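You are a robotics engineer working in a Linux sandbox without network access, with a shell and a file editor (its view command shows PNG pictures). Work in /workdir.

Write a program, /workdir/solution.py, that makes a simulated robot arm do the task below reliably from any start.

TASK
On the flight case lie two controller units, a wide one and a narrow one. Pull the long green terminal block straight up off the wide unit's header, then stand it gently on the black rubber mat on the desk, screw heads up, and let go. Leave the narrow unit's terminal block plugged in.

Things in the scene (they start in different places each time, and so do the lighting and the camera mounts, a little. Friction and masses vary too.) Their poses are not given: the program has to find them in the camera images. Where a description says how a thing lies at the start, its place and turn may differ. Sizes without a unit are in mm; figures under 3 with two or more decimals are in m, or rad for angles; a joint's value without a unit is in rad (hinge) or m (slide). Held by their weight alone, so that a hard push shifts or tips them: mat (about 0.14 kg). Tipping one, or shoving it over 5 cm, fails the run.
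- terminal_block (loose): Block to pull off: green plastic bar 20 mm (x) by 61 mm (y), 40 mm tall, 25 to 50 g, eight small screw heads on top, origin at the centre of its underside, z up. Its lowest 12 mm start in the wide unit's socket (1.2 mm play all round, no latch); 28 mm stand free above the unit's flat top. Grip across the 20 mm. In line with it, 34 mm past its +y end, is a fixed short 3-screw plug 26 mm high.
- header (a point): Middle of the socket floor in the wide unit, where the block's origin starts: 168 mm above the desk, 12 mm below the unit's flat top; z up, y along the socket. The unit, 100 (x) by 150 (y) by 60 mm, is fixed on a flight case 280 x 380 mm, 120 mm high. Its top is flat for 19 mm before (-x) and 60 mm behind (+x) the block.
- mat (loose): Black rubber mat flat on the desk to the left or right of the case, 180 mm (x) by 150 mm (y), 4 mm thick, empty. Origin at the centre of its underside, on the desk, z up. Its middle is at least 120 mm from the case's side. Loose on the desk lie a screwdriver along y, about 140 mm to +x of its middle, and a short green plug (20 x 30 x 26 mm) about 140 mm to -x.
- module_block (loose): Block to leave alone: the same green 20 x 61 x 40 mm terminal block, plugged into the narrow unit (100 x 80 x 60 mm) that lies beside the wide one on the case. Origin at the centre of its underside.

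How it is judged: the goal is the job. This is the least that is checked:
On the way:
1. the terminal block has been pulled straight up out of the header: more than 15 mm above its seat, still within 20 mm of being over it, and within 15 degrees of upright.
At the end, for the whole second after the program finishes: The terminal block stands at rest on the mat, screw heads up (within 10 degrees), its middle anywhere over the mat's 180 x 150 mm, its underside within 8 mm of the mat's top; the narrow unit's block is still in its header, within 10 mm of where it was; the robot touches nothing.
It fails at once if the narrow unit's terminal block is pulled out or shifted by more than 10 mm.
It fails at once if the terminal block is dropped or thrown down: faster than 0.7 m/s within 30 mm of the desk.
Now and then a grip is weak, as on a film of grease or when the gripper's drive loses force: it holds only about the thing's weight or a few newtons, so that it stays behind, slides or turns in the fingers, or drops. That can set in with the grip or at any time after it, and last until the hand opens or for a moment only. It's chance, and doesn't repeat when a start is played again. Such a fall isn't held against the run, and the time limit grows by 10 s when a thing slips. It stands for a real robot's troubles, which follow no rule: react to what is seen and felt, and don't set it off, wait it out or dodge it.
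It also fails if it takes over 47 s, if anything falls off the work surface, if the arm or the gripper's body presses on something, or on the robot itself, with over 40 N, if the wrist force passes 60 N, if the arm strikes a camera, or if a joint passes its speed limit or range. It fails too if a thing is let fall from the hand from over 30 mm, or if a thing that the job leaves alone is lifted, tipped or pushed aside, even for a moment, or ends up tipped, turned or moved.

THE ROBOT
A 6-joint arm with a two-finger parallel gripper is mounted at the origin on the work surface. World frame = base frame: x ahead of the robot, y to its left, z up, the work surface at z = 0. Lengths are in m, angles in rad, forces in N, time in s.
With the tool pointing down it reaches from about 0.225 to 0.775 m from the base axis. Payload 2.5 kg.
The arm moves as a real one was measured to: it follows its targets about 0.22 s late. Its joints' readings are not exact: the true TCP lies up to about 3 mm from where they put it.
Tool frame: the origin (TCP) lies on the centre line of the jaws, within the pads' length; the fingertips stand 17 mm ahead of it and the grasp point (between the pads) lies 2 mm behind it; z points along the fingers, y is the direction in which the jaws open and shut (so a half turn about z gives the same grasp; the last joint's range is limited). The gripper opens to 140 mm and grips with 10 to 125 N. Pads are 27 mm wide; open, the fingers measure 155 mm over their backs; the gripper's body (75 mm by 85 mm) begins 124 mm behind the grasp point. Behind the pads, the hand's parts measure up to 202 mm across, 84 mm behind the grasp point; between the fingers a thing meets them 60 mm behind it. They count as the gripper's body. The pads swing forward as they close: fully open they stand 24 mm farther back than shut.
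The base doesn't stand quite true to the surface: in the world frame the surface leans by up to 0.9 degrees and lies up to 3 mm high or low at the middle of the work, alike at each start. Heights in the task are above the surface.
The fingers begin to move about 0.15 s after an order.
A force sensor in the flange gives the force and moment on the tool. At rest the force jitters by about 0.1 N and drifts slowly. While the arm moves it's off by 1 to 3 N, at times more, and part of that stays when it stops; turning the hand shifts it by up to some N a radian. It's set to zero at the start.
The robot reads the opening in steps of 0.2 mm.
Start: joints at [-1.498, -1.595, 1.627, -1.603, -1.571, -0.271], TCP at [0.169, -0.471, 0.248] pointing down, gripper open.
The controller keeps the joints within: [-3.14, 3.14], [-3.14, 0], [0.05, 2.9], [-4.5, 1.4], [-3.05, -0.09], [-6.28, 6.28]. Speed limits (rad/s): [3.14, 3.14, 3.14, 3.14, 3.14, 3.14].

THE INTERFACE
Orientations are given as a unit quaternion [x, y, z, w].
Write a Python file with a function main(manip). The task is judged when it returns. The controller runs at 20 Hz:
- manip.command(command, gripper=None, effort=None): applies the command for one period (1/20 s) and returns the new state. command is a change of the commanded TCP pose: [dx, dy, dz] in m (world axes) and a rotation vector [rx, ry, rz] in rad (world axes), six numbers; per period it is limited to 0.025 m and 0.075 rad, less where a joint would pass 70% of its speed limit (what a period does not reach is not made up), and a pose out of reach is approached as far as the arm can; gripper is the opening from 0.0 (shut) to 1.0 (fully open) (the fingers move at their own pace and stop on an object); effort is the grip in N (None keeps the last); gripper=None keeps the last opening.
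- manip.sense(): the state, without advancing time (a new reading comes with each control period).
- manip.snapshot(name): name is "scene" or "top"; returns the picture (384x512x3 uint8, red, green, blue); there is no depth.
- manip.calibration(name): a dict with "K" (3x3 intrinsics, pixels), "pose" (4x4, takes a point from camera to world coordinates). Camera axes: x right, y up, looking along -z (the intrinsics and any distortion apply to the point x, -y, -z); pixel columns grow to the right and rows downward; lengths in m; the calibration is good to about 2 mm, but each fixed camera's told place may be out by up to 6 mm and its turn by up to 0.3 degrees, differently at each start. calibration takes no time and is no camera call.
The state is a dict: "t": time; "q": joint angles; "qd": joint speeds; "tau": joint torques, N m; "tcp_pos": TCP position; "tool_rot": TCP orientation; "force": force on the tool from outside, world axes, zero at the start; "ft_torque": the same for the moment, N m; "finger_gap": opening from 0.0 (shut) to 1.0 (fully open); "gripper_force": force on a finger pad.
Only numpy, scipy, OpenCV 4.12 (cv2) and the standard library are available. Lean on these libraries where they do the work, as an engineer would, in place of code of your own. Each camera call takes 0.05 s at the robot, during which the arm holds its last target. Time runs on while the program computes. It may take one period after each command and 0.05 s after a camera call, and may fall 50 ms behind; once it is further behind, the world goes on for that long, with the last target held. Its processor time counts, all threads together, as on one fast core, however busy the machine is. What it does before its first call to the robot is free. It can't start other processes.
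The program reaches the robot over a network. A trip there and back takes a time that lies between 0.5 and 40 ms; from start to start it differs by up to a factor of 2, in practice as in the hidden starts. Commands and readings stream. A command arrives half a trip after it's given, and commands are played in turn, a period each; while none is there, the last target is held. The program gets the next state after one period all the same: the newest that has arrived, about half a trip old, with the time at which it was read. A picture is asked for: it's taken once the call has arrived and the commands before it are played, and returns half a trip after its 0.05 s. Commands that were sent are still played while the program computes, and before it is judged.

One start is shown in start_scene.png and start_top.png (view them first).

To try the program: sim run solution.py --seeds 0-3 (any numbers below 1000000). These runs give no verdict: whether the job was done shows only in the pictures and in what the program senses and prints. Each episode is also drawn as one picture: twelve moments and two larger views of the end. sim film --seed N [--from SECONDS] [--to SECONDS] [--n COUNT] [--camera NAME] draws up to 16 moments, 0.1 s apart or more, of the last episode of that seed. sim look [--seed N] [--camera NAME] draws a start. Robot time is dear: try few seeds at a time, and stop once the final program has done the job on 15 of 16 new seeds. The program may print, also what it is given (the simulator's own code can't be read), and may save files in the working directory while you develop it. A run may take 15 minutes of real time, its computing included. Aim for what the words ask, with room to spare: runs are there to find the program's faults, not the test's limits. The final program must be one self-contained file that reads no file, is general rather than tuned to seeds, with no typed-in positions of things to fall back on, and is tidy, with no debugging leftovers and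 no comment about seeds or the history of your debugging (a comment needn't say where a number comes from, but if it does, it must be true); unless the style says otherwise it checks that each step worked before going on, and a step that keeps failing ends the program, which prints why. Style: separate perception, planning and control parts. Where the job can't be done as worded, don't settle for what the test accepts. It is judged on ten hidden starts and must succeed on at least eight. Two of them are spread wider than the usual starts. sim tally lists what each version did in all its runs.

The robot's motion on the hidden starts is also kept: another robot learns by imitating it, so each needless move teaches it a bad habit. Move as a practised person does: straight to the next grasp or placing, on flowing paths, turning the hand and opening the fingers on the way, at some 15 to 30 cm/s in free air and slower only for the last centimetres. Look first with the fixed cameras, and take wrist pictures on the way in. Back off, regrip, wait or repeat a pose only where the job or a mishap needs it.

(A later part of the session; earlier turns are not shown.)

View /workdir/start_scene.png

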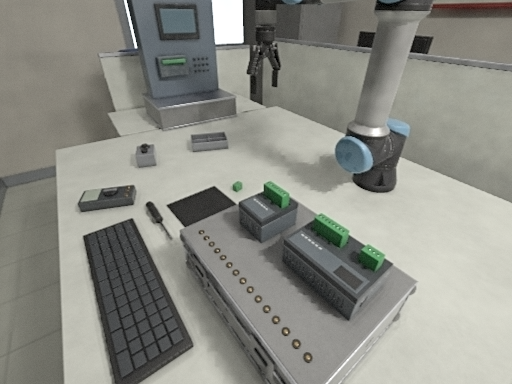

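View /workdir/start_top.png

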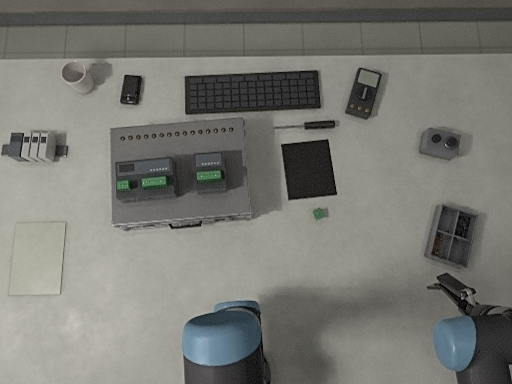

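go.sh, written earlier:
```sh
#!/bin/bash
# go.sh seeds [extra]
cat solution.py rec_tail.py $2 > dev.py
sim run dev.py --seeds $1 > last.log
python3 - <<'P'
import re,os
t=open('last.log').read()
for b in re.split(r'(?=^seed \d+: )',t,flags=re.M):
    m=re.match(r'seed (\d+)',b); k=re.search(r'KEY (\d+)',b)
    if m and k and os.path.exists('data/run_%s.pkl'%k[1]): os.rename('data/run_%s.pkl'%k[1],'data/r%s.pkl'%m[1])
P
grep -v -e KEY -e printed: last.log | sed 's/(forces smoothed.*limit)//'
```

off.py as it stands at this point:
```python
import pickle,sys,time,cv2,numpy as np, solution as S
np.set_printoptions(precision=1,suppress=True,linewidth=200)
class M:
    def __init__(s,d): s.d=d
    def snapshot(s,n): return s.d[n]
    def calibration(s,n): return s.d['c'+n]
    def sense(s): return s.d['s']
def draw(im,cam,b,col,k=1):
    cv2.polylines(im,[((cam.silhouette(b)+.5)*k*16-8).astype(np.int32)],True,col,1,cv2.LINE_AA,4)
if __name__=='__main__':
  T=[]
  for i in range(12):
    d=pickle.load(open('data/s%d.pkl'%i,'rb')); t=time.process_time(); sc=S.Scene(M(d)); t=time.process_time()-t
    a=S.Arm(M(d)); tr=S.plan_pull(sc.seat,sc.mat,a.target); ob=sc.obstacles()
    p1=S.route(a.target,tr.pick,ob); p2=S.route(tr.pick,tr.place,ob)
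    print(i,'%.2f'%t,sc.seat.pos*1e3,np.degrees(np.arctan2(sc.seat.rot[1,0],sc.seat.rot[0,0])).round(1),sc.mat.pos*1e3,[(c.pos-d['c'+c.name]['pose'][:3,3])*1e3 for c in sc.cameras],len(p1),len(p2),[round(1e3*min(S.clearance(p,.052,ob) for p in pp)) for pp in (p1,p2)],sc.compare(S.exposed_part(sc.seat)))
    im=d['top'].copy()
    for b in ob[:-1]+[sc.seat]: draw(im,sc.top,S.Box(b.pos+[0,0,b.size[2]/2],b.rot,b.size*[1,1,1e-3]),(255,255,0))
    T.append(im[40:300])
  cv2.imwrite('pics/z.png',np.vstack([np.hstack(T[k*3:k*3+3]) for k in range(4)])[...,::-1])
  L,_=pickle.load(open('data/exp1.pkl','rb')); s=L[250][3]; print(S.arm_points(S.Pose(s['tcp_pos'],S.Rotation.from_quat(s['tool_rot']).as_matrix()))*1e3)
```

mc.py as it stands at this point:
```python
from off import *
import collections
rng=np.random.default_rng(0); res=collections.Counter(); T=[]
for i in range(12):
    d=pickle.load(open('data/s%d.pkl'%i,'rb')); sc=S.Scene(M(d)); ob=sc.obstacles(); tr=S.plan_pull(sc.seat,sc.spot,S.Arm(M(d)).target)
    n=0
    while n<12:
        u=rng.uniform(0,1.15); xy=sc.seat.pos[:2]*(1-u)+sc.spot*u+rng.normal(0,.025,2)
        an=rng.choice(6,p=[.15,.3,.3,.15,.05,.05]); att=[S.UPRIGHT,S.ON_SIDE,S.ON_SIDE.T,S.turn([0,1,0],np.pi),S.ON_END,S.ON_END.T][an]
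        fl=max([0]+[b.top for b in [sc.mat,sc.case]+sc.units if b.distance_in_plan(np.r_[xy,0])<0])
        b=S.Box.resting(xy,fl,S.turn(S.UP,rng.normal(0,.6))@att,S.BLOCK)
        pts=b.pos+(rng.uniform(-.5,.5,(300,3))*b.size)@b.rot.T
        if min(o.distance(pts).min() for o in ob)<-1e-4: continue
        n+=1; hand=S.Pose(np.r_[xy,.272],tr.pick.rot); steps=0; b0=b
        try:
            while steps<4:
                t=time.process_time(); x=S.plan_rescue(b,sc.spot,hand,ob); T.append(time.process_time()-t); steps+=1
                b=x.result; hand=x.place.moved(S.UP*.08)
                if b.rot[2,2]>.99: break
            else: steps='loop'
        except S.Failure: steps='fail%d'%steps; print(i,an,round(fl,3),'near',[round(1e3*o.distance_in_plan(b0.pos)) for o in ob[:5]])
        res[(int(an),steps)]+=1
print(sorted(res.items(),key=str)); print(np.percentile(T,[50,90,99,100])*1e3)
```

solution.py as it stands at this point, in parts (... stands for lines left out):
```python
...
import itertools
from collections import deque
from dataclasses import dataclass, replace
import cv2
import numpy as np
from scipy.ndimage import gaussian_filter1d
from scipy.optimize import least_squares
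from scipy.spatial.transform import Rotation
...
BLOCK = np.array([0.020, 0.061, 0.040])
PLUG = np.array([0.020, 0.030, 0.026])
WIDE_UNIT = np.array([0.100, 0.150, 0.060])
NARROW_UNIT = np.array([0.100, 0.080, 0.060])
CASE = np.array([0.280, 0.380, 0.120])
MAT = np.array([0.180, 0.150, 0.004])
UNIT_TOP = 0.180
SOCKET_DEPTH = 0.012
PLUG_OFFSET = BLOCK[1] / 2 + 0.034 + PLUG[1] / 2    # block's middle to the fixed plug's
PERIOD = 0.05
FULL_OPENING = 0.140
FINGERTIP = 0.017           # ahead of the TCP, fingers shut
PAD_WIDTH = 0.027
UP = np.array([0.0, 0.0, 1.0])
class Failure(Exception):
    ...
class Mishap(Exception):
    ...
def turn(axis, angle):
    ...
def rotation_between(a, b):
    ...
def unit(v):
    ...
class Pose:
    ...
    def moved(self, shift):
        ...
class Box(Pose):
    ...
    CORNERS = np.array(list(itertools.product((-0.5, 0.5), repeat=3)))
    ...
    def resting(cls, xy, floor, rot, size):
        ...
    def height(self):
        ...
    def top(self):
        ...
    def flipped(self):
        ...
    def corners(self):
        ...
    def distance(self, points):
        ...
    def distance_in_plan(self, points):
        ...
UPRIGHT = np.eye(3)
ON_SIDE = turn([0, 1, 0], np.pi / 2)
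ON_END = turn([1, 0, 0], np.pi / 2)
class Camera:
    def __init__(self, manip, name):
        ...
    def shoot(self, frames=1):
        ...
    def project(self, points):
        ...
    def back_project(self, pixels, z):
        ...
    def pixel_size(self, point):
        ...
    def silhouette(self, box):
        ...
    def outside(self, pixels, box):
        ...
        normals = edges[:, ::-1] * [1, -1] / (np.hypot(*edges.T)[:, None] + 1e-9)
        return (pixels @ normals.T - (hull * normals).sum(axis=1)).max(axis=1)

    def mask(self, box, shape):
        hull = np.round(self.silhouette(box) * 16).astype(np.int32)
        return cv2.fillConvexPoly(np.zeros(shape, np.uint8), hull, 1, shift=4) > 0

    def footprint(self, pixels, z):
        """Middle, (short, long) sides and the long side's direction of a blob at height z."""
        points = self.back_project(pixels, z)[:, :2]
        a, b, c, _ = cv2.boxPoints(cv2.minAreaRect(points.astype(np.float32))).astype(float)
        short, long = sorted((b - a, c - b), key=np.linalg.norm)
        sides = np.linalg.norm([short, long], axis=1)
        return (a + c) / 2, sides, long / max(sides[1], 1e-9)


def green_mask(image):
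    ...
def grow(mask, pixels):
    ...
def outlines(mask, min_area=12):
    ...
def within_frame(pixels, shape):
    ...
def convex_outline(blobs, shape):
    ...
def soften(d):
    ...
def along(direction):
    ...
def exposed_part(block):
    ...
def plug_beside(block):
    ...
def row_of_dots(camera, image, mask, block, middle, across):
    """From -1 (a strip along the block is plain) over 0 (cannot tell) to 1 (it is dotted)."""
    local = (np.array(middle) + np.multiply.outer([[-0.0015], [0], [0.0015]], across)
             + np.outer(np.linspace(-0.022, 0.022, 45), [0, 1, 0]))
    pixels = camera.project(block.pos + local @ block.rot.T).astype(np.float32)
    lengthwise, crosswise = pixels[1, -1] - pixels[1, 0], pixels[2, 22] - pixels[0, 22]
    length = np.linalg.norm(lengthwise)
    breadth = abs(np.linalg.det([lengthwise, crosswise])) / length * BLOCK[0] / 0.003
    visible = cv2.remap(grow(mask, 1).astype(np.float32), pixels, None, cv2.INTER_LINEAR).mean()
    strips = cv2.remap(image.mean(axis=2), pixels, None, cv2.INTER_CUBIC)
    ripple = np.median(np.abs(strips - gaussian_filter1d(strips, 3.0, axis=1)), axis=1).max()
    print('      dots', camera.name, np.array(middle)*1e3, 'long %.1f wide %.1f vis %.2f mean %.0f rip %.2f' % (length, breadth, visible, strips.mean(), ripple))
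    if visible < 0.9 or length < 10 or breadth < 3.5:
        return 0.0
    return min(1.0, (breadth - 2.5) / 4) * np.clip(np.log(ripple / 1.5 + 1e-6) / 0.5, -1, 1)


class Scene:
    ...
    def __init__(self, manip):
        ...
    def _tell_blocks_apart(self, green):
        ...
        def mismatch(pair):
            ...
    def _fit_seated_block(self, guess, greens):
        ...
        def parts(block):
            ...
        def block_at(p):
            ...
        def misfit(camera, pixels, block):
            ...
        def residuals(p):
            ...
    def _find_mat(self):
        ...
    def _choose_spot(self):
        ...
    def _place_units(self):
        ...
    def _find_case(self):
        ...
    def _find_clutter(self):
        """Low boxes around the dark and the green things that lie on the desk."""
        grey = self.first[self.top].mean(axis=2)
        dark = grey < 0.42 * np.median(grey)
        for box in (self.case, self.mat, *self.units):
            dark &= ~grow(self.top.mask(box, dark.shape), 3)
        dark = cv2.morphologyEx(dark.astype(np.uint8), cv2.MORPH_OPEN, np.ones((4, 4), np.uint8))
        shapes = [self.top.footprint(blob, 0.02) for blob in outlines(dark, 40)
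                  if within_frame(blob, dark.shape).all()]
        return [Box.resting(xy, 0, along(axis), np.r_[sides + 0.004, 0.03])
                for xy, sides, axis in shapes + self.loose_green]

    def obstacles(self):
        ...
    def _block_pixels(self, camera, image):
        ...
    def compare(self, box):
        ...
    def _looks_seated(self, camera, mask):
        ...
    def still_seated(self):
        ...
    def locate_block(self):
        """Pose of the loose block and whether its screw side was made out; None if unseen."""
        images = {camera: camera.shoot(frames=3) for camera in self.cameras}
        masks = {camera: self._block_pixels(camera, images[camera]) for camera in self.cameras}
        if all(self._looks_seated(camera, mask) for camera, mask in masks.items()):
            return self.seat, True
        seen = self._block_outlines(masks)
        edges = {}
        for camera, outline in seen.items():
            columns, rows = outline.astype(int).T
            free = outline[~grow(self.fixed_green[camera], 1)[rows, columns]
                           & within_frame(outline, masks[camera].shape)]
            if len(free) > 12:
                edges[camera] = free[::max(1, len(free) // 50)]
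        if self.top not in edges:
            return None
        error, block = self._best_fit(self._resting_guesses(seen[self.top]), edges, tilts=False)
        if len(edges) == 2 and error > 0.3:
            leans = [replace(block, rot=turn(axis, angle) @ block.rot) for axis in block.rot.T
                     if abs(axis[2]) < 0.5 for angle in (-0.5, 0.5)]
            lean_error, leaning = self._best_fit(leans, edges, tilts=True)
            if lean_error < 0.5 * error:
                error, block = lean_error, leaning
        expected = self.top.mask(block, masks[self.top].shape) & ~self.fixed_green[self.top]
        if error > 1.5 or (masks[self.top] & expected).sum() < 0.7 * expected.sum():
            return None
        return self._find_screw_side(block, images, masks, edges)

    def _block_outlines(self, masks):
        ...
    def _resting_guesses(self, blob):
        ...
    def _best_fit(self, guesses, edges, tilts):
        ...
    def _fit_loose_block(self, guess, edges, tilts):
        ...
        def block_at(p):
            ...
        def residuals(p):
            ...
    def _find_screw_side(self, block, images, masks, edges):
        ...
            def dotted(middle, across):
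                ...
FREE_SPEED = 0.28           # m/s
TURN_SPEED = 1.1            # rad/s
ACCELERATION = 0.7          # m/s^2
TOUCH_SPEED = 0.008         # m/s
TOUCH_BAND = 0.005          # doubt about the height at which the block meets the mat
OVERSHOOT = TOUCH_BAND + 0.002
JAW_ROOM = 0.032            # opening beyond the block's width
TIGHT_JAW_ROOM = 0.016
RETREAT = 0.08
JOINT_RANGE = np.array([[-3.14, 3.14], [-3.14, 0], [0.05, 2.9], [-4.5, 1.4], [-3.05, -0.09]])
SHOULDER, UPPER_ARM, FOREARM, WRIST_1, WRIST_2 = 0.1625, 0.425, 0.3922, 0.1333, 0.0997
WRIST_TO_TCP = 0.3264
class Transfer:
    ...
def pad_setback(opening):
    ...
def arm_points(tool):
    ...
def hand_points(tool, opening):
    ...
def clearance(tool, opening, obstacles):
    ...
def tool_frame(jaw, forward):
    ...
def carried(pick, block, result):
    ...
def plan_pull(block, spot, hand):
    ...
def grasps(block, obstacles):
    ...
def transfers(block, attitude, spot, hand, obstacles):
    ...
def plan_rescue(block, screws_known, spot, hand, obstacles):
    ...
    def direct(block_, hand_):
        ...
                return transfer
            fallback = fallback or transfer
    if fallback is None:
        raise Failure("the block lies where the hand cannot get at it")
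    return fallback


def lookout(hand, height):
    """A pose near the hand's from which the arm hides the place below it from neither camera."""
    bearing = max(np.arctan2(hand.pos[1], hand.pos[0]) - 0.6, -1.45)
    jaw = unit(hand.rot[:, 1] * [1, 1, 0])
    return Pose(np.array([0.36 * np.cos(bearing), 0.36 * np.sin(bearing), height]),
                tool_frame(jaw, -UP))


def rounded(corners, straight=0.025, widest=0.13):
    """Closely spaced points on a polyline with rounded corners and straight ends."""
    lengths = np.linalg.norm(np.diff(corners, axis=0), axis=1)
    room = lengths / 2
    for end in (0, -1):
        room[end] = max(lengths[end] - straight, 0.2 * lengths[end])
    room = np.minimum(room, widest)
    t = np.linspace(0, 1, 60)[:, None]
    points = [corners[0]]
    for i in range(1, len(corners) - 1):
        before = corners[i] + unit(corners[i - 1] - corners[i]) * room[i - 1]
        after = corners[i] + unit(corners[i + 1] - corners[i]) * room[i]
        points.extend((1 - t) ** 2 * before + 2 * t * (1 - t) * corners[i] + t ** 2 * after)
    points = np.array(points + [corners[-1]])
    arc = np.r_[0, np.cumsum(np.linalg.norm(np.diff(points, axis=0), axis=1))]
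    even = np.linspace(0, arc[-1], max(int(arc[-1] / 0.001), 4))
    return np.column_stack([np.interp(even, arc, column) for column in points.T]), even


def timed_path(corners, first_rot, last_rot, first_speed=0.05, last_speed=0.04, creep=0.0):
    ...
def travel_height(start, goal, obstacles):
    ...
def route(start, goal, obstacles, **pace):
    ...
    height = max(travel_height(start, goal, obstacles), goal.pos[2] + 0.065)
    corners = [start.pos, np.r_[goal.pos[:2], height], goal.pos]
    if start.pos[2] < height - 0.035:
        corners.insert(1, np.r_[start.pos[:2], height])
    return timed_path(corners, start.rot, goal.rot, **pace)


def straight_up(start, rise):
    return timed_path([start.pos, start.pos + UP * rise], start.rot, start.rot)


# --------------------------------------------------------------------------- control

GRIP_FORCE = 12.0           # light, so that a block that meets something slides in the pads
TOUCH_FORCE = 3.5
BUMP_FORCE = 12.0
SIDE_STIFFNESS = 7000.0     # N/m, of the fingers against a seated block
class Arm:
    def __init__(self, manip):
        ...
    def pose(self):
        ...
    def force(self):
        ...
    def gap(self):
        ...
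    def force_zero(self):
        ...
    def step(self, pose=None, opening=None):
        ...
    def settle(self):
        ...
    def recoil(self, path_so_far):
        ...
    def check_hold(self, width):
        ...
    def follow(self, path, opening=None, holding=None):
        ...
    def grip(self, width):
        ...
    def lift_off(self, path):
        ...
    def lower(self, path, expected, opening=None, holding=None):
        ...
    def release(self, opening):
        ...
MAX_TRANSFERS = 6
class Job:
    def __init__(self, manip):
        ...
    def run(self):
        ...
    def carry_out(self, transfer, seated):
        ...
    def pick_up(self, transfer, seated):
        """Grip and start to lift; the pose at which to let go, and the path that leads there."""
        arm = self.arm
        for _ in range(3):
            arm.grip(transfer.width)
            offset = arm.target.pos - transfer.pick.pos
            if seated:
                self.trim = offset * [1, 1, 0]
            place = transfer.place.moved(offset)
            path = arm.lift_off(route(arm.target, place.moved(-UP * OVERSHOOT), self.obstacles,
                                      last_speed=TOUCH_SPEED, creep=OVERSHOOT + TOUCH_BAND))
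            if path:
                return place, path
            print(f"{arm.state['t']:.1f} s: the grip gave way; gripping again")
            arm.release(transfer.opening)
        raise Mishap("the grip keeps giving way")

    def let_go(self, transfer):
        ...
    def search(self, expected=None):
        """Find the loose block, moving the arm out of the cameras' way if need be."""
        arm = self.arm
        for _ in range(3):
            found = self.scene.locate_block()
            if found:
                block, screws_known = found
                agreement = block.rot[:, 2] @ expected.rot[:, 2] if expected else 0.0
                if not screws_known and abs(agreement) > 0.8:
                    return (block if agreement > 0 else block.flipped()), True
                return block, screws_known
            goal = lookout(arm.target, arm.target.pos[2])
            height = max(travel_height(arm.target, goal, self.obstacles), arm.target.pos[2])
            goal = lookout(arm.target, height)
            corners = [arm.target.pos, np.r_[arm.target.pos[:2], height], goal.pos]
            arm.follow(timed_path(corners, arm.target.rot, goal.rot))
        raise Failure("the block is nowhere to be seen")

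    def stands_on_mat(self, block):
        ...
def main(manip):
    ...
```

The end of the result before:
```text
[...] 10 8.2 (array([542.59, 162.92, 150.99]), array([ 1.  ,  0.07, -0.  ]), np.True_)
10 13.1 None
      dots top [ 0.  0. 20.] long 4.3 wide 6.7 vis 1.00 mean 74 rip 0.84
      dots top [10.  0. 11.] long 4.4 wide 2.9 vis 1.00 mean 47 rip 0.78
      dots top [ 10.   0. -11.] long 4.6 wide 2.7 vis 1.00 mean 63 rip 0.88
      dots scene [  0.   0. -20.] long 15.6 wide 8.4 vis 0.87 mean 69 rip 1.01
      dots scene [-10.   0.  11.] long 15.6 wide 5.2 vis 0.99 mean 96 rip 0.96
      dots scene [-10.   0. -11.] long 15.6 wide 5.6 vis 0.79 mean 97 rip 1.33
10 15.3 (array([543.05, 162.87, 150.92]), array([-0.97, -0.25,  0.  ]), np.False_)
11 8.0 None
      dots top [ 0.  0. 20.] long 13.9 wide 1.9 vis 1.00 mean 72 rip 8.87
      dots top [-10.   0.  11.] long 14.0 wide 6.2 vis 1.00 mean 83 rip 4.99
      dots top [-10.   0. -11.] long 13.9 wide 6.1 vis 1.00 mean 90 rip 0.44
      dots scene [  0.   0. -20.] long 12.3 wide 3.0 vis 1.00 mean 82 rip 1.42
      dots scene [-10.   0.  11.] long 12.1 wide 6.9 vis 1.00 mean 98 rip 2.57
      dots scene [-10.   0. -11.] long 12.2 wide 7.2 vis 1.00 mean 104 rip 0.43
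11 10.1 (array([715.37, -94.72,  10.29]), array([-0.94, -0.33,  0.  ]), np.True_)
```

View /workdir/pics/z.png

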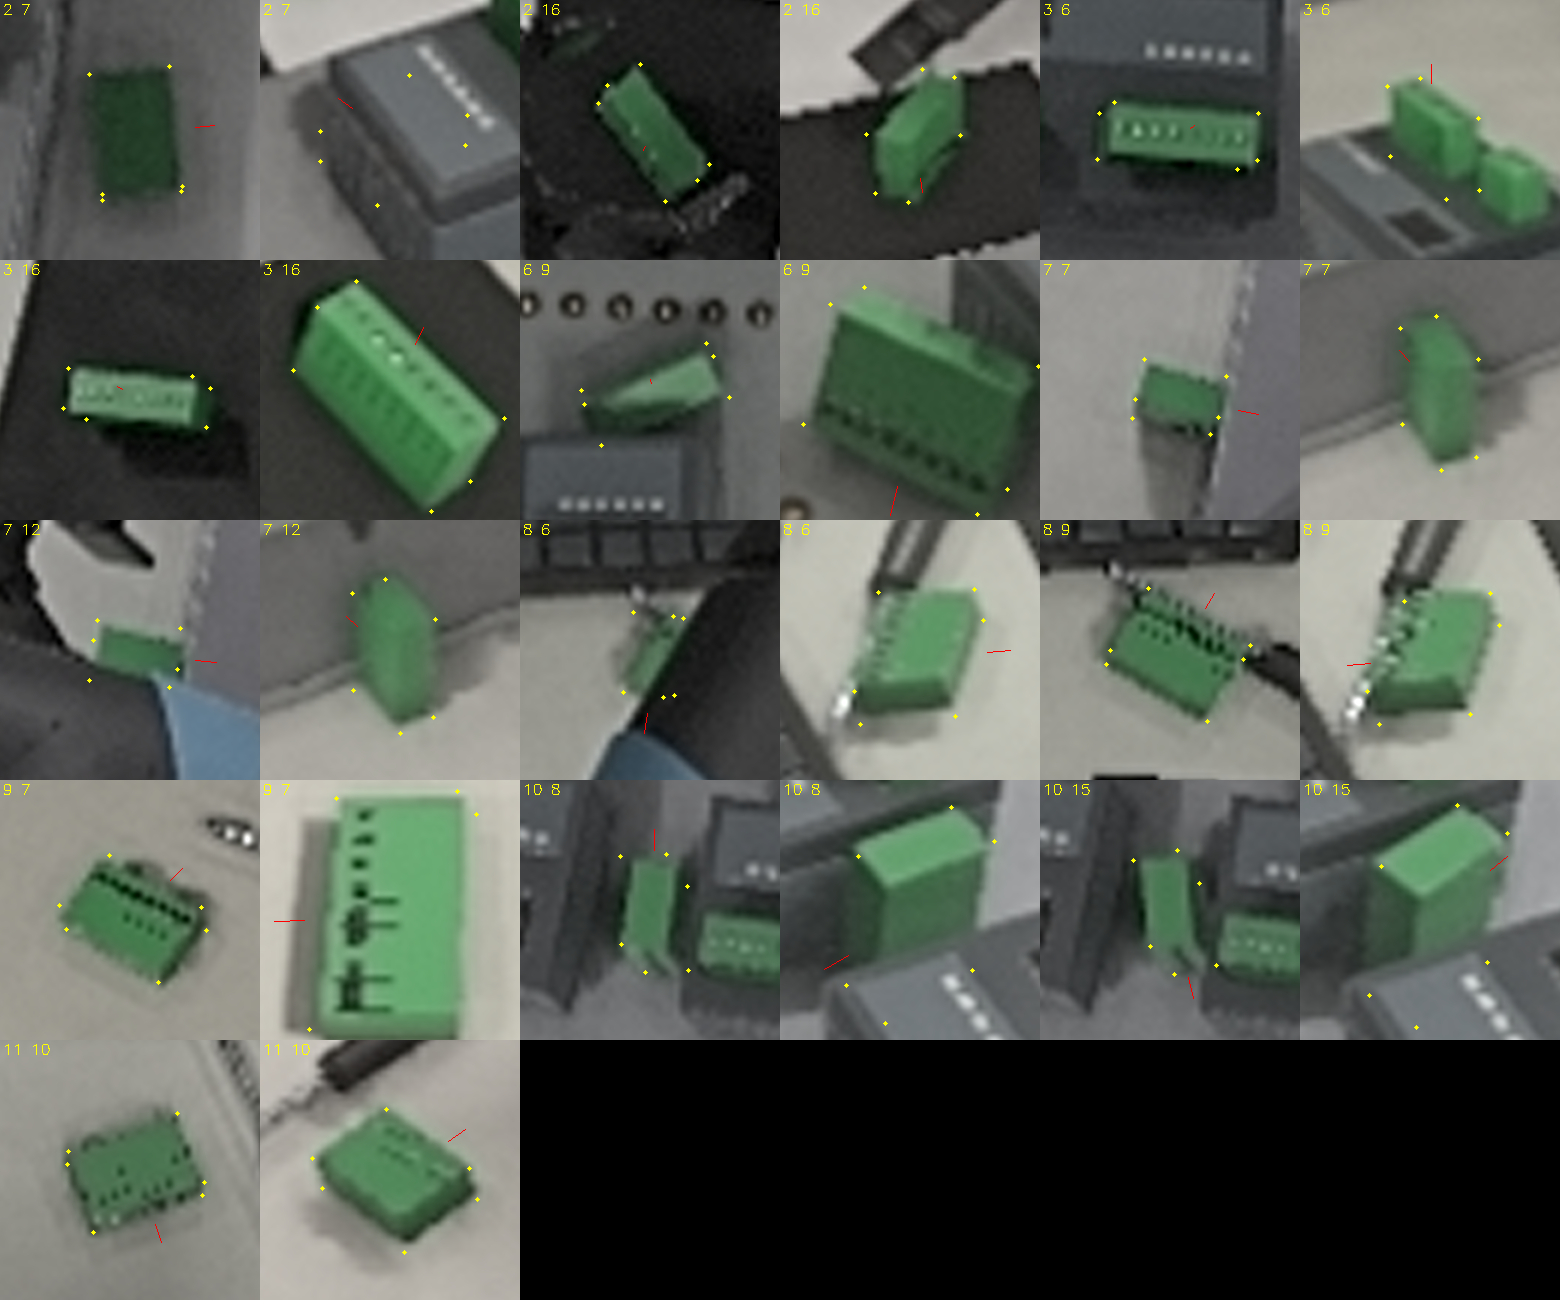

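```bash
cd /workdir; python3 - <<'E'
t=open('solution.py').read()
def rep(a,b):
    global t
    assert t.count(a)==1,a
    t=t.replace(a,b)
import re
t=re.sub(r"    print\('      dots'.*\n","",t)
rep("""    return min(1.0, (breadth - 2.5) / 4) * np.clip(np.log(ripple / 1.5 + 1e-6) / 0.5, -1, 1)
""","""    threshold = np.clip(0.15 * length, 1.6, 2.5)
    return min(1.0, (breadth - 2.5) / 4) * np.clip(2 * np.log(ripple / threshold + 1e-6), -1, 1)
""")
rep("""            if lean_error <""","""            print('     lean', round(error,2), round(lean_error,2))
            if lean_error <""")
rep("""    def footprint(self""",'''    def is_blocked(self, box, points, radius):
        """Whether balls around the points stand between the camera and the box."""
        rays = box.corners() - self.pos
        share = np.clip((points - self.pos) @ rays.T / (rays * rays).sum(axis=1), 0, 1)
        nearest = self.pos + share[..., None] * rays
        return np.linalg.norm(points[:, None] - nearest, axis=2).min() < radius

    def footprint(self''')
rep("""        for _ in range(3):
            found = self.scene.locate_block()
            if found:
""","""        for last_try in (False, False, True):
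            found = self.scene.locate_block()
            if found and (last_try or not self.arm_hides(found[0])):
""")
rep("""            goal = lookout(arm.target, arm.target.pos[2])
            height = max(travel_height(arm.target, goal, self.obstacles), arm.target.pos[2])
            goal = lookout(arm.target, height)
            corners = [arm.target.pos, np.r_[arm.target.pos[:2], height], goal.pos]
            arm.follow(timed_path(corners, arm.target.rot, goal.rot))
        raise Failure("the block is nowhere to be seen")
""",'''            if not last_try:
                arm.follow(step_aside(arm.target, self.obstacles))
                arm.settle()
        raise Failure("the block is nowhere to be seen")

    def arm_hides(self, block):
        tool = self.arm.pose
        parts = ((hand_points(tool, self.arm.gap), 0.015), (arm_points(tool), 0.06))
        return any(camera.is_blocked(block, points, radius) for camera in self.scene.cameras
                   for points, radius in parts if points is not None)
''')
i=t.index("def lookout(");j=t.index("def rounded(");t=t[:i]+t[j:]
rep("def straight_up(",'''def step_aside(start, obstacles):
    """Draw the hand in and swing it away from the side camera, to free both cameras' view."""
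    bearing = max(np.arctan2(start.pos[1], start.pos[0]) - 0.5, -1.45)
    jaw = unit(start.rot[:, 1] * [1, 1, 0])
    goal = Pose(0.38 * np.array([np.cos(bearing), np.sin(bearing), 0]), tool_frame(jaw, -UP))
    height = max(travel_height(start, goal, obstacles), start.pos[2], 0.16)
    corners = [start.pos, np.r_[start.pos[:2], height], goal.pos + UP * height]
    if height - start.pos[2] < 0.02:
        del corners[1]
    return timed_path(corners, start.rot, goal.rot, last_speed=0.1)


def straight_up(''')
open('solution.py','w').write(t)
E
python3 looks.py 2 3 6 7 8 9 10 11; sed -i 's/sc.seat,sc.mat,a.target/sc.seat,sc.spot,a.target/' off.py; python3 off.py >/dev/null; sed -i 's/plan_rescue(b,sc/plan_rescue(b,True,sc/; s/+rng.normal(0,.025,2)/+rng.normal([.04,0],.06,2)/' mc.py; OMP_NUM_THREADS=1 python3 mc.py;  sed -i 's/ob\[:-1\]/ob[:6]+ob[7:]/' off.py; python3 off.py >/dev/null
```

View /workdir/pics/z.png

```text
2 7.1 (array([467.  ,  -6.2 ,  10.06]), array([ 0.13, -0.99,  0.  ]), np.False_)
2 16.1 (array([ 551.14, -176.13,   24.03]), array([-0., -0., -1.]), np.True_)
3 3.8 None
3 5.6 (array([ 405.92, -230.49,  188.06]), array([0., 0., 1.]), True)
3 13.8 None
     lean 0.53 0.27
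3 16.2 (array([456.22, 293.21,  24.49]), array([0., 0., 1.]), np.True_)
6 6.7 None
     lean 1.17 0.41
6 8.7 (array([626.29, 187.72, 142.58]), array([ 0.42,  0.25, -0.87]), np.True_)
7 5.4 None
7 7.3 (array([443.57, -76.76,  30.61]), array([-0.1, -1. ,  0. ]), np.True_)
     lean 0.4 0.25
7 11.7 (array([444.88, -74.71,  30.64]), array([ 0.02, -1.  , -0.  ]), np.True_)
     lean 1.29 0.4
8 6.2 (array([ 778.45, -174.93,   32.73]), array([-0.92,  0.07, -0.38]), np.False_)
8 8.6 (array([ 774.81, -201.65,   10.41]), array([ 0.87, -0.48,  0.  ]), np.True_)
     lean 0.98 0.64
9 5.4 None
     lean 0.5 0.23
9 7.5 (array([714.02, 229.18,  13.46]), array([ 0.77, -0.58, -0.27]), np.True_)
10 6.2 None
     lean 1.17 0.65
10 8.2 (array([542.59, 162.92, 150.99]), array([-1.  , -0.07,  0.  ]), np.True_)
10 13.1 None
     lean 1.03 0.61
10 15.3 (array([543.05, 162.87, 150.92]), array([-0.97, -0.25,  0.  ]), np.False_)
     lean 0.89 0.62
11 8.0 None
11 10.1 (array([715.37, -94.72,  10.29]), array([-0.94, -0.33,  0.  ]), np.True_)
1 1 0 near [229, 307, 482, 524, 357]
1 1 0.004 near [217, 283, 467, 505, 328]
[((0, 1), 30), ((1, 'fail0'), 2), ((1, 1), 19), ((1, 2), 17), ((2, 1), 20), ((2, 2), 17), ((3, 2), 18), ((3, 3), 4), ((4, 1), 5), ((4, 2), 3), ((5, 1), 6), ((5, 2), 3)]
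[ 33.6 124.5 310.1 442.4]
```

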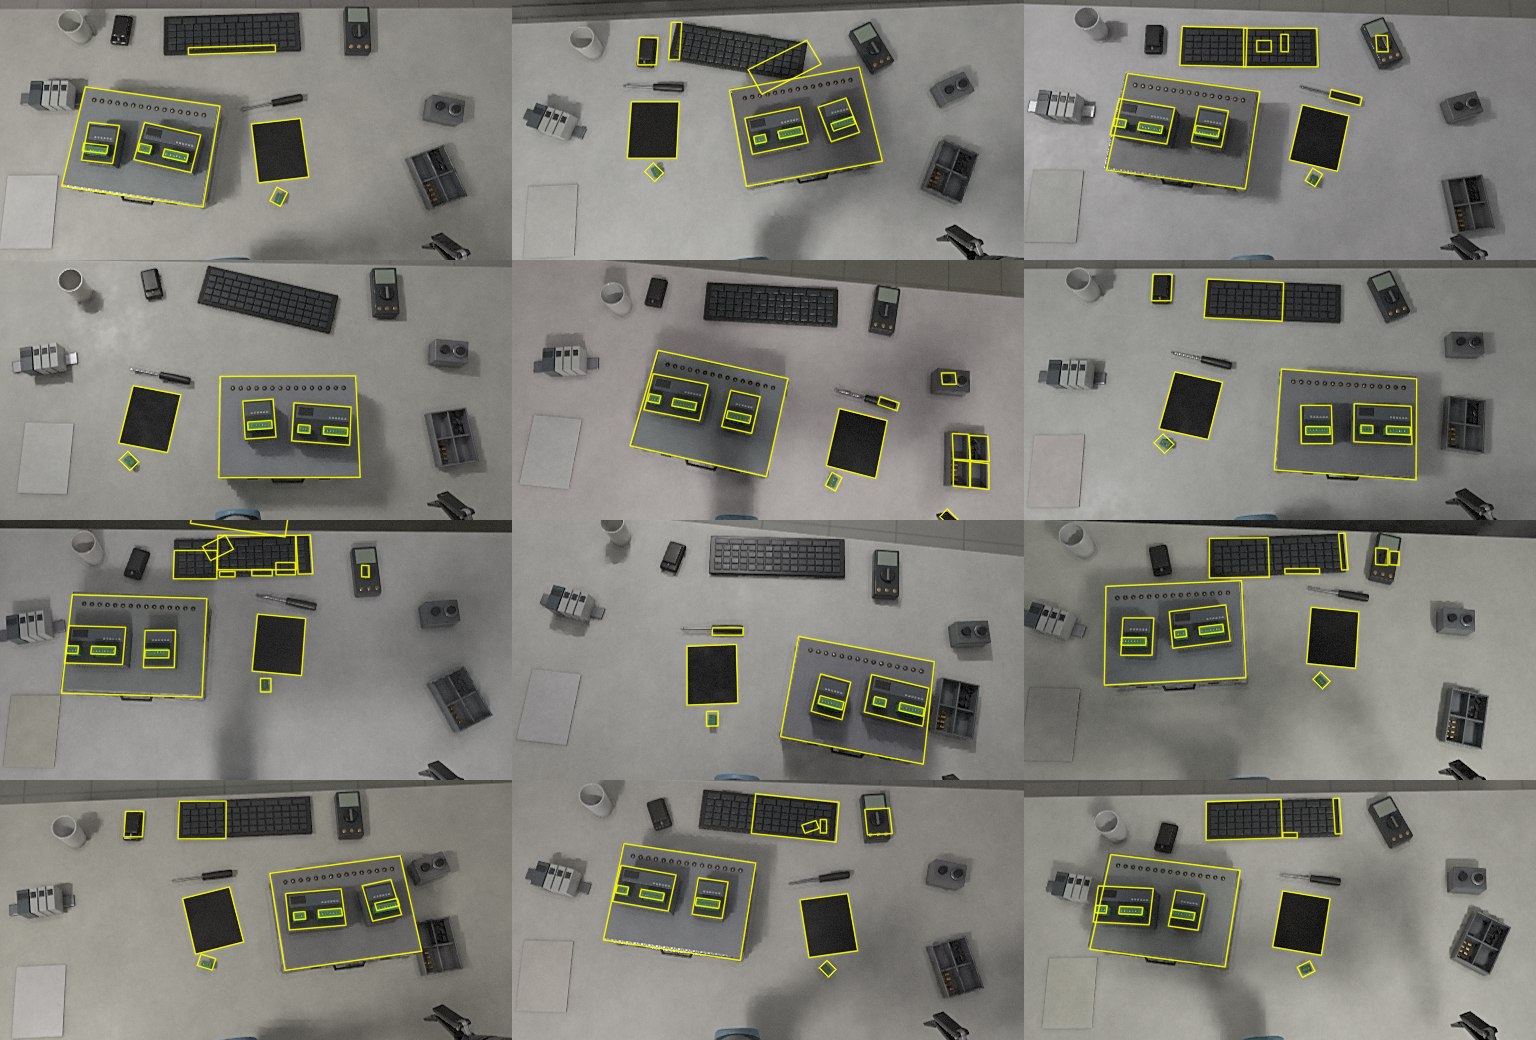

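```bash
cd /workdir; python3 - <<'E'
t=open('solution.py').read()
import re
t=re.sub(r" +print\('     lean'.*\n","",t)
t=t.replace("error > 0.3:","error > 0.7:")
t=t.replace("""        dark = grey < 0.42 * np.median(grey)
""","""        dark = cv2.medianBlur(grey, 5) < 0.55 * np.median(grey)
""")
t=t.replace("""        dark = cv2.morphologyEx(dark.astype(np.uint8), cv2.MORPH_OPEN, np.ones((4, 4), np.uint8))
""","""        dark = cv2.morphologyEx(dark.astype(np.uint8), cv2.MORPH_OPEN, np.ones((5, 5), np.uint8))
""")
open('solution.py','w').write(t)
E
python3 off.py >/dev/null; cp pics/z.png pics/z2.png; ./go.sh 6-11 drop.py; python3 looks.py 6 7 8 9 10 11 >/dev/null
```

View /workdir/pics/z2.png

View /workdir/pics/z.png

```text
seed 6: ran (13.32 s, 0.38 s of it while the program computed)
  peaks : {'wrist_N': 26.72, 'joint_speed': 0.32}
       lower t=4.2 touched=False dz=5.6 gf=0.0
       grip t=4.8 gap=19.4
       DROP after 0.9 [538.6 274.  266.2]
    6.1 s: the block is not between the fingers
       locate_block None
       locate_block [628.2 188.8 142.6] x[0.8 0.2 0.6] y[ 0.3 -0.9 -0. ] z[ 0.5  0.2 -0.8] True
       lower t=11.6 touched=True dz=27.3 gf=5.7
    11.6 s: the fingers came down on something
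    stopped: the hand bumped into something
seed 7: ran (26.02 s, 0.46 s of it while the program computed)
  peaks : {'wrist_N': 22.31, 'joint_speed': 0.42}
       lower t=1.9 touched=False dz=5.2 gf=0.0
       grip t=2.7 gap=19.5
       DROP after 1.9 [ 449.2 -103.9  273.1]
    4.8 s: the block is not between the fingers
       locate_block [568.1  11.5  10.1] x[ 0. -0. -1.] y[0.9 0.5 0. ] z[ 0.5 -0.9  0. ] True
       locate_block [567.8  11.9  10.1] x[ 0. -0. -1.] y[0.9 0.5 0. ] z[ 0.5 -0.9  0. ] True
       lower t=10.6 touched=False dz=1.3 gf=0.0
       grip t=11.2 gap=60.6
       lower t=14.0 touched=True dz=-0.9 gf=14.1
       compare excess 1.8 filled 0.85
       carry_out True trim [ 2.9 -0.4  0. ]
       lower t=17.1 touched=False dz=1.3 gf=0.0
       grip t=17.7 gap=60.4
       lower t=20.8 touched=True dz=2.2 gf=12.6
       compare excess 2.9 filled 0.63
       carry_out True trim [ 2.9 -0.4  0. ]
       locate_block [474.8 133.1  23.8] x[ 0.4 -0.9  0. ] y[0.9 0.4 0. ] z[0. 0. 1.] True
       locate_block [474.1 132.8  24.2] x[ 0.4 -0.9  0. ] y[0.9 0.4 0. ] z[0. 0. 1.] True
    done: the block stands on the mat
seed 8: stopped at 47.00 s: out of time (47.0 s, 1.57 s of it while the program computed)
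  peaks : {'wrist_N': 3.55, 'joint_speed': 0.29}
       lower t=3.6 touched=False dz=5.3 gf=0.0
       grip t=4.2 gap=19.4
       DROP after 1.1 [590.8   2.7 268.8]
    5.7 s: the block is not between the fingers
       locate_block [ 778.4 -174.9   32.7] x[-0.1 -1.   0.2] y[-0.4  0.2  0.9] z[-0.9  0.1 -0.4] False
       locate_block [ 774.8 -201.6   10.4] x[ 0. -0. -1.] y[0.5 0.9 0. ] z[ 0.9 -0.5  0. ] True
       lower t=12.4 touched=False dz=1.3 gf=0.0
    14.9 s: the fingers did not close on the block
       locate_block None
       locate_block [ 775.3 -200.8   10.5] x[ 0. -0. -1.] y[0.5 0.9 0. ] z[ 0.9 -0.5  0. ] True
       lower t=23.0 touched=False dz=1.3 gf=0.0
    25.5 s: the fingers did not close on the block
       locate_block None
       locate_block [ 775.3 -201.6   10.4] x[ 0. -0. -1.] y[0.5 0.9 0. ] z[ 0.9 -0.5  0. ] True
       lower t=33.6 touched=False dz=1.3 gf=0.0
    36.1 s: the fingers did not close on the block
       locate_block None
       locate_block [ 775.9 -200.6   10.5] x[ 0. -0. -1.] y[0.5 0.9 0. ] z[ 0.9 -0.5  0. ] True
       lower t=44.2 touched=False dz=1.3 gf=0.0
    46.8 s: the fingers did not close on the block
seed 9: ran (29.4 s, 0.5 s of it while the program computed)
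  peaks : {'wrist_N': 15.44, 'joint_speed': 0.56}
       lower t=2.5 touched=False dz=5.2 gf=0.0
       grip t=3.1 gap=19.4
       DROP after 1.3 [534.3 -69.  271.4]
    4.8 s: the block is not between the fingers
       locate_block None
       locate_block [714.9 229.4  10.7] x[ 0. -0. -1.] y[0.6 0.8 0. ] z[ 0.8 -0.6  0. ] True
       lower t=11.8 touched=False dz=1.3 gf=0.0
       grip t=12.4 gap=39.7
    12.8 s: the grip gave way; gripping again
       grip t=13.6 gap=39.4
       lower t=16.4 touched=True dz=0.6 gf=13.8
       compare excess 2.6 filled 0.99
       carry_out True trim [0. 0. 0.]
       lower t=20.3 touched=False dz=1.3 gf=0.0
       grip t=20.9 gap=60.3
       lower t=24.1 touched=True dz=1.7 gf=13.2
       compare excess 3.9 filled 0.97
       carry_out True trim [0. 0. 0.]
       locate_block [554.2  88.2  24.4] x[ 0.9 -0.5  0. ] y[0.5 0.9 0. ] z[0. 0. 1.] True
       locate_block [552.7  87.4  24.6] x[ 0.9 -0.5  0. ] y[0.5 0.9 0. ] z[0. 0. 1.] True
    done: the block stands on the mat
seed 10: ran (32.1 s, 0.74 s of it while the program computed)
  peaks : {'wrist_N': 12.57, 'joint_speed': 0.62}
       lower t=3.9 touched=False dz=5.3 gf=0.0
       grip t=4.5 gap=19.4
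       DROP after 0.75 [536.4 217.4 256.5]
    5.7 s: the block is not between the fingers
       locate_block None
       locate_block [535.7 154.  152.2] x[-0.2 -0.9  0.3] y[0.2 0.3 0.9] z[-1.   0.2  0.2] False
       lower t=11.6 touched=False dz=1.3 gf=0.0
       grip t=12.0 gap=41.7
       lower t=16.8 touched=False dz=-6.4 gf=11.9
       compare excess 33.4 filled 0.39
       carry_out False trim [0. 0. 0.]
       locate_block None
       locate_block [ 509.4 -208.9   14.3] x[-0.  0.  1.] y[0.3 1.  0. ] z[-1.   0.3 -0. ] True
       lower t=23.4 touched=False dz=1.3 gf=0.0
       grip t=24.0 gap=60.4
       lower t=26.5 touched=True dz=7.2 gf=11.1
       compare excess -1.0 filled 0.91
       carry_out True trim [0. 0. 0.]
       locate_block [ 503.4 -246.2   23.9] x[ 1.  -0.3  0. ] y[0.3 1.  0. ] z[0. 0. 1.] True
       locate_block [ 504.1 -247.8   24.1] x[ 1.  -0.2  0. ] y[0.2 1.  0. ] z[0. 0. 1.] True
    done: the block stands on the mat
seed 11: ran (22.26 s, 0.41 s of it while the program computed)
  peaks : {'wrist_N': 9.66, 'joint_speed': 0.56}
       lower t=4.2 touched=False dz=5.3 gf=0.0
       grip t=4.9 gap=19.5
       DROP after 2.2 [535.7 -37.7 256.3]
    7.4 s: the block is not between the fingers
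       locate_block None
       locate_block [716.  -96.9  10.3] x[-0. -0.  1.] y[-0.2  1.   0. ] z[-1.  -0.2 -0. ] True
       lower t=13.8 touched=False dz=1.3 gf=0.0
       grip t=14.3 gap=60.1
       lower t=17.1 touched=True dz=5.7 gf=13.6
       compare excess 2.1 filled 0.95
       carry_out True trim [ 2.4 -0.1  0. ]
       locate_block None
       locate_block [ 533.8 -102.4   24.2] x[-1.  -0.2  0. ] y[ 0.2 -1.   0. ] z[0. 0. 1.] True
    done: the block stands on the mat
seed 6 drawn, picture: /workdir/pics/film_38_6.png
seed 7 drawn, picture: /workdir/pics/film_38_7.png
seed 8 drawn, picture: /workdir/pics/film_38_8.png
seed 9 drawn, picture: /workdir/pics/film_38_9.png
seed 10 drawn, picture: /workdir/pics/film_38_10.png
seed 11 drawn, picture: /workdir/pics/film_38_11.png
6 run
```

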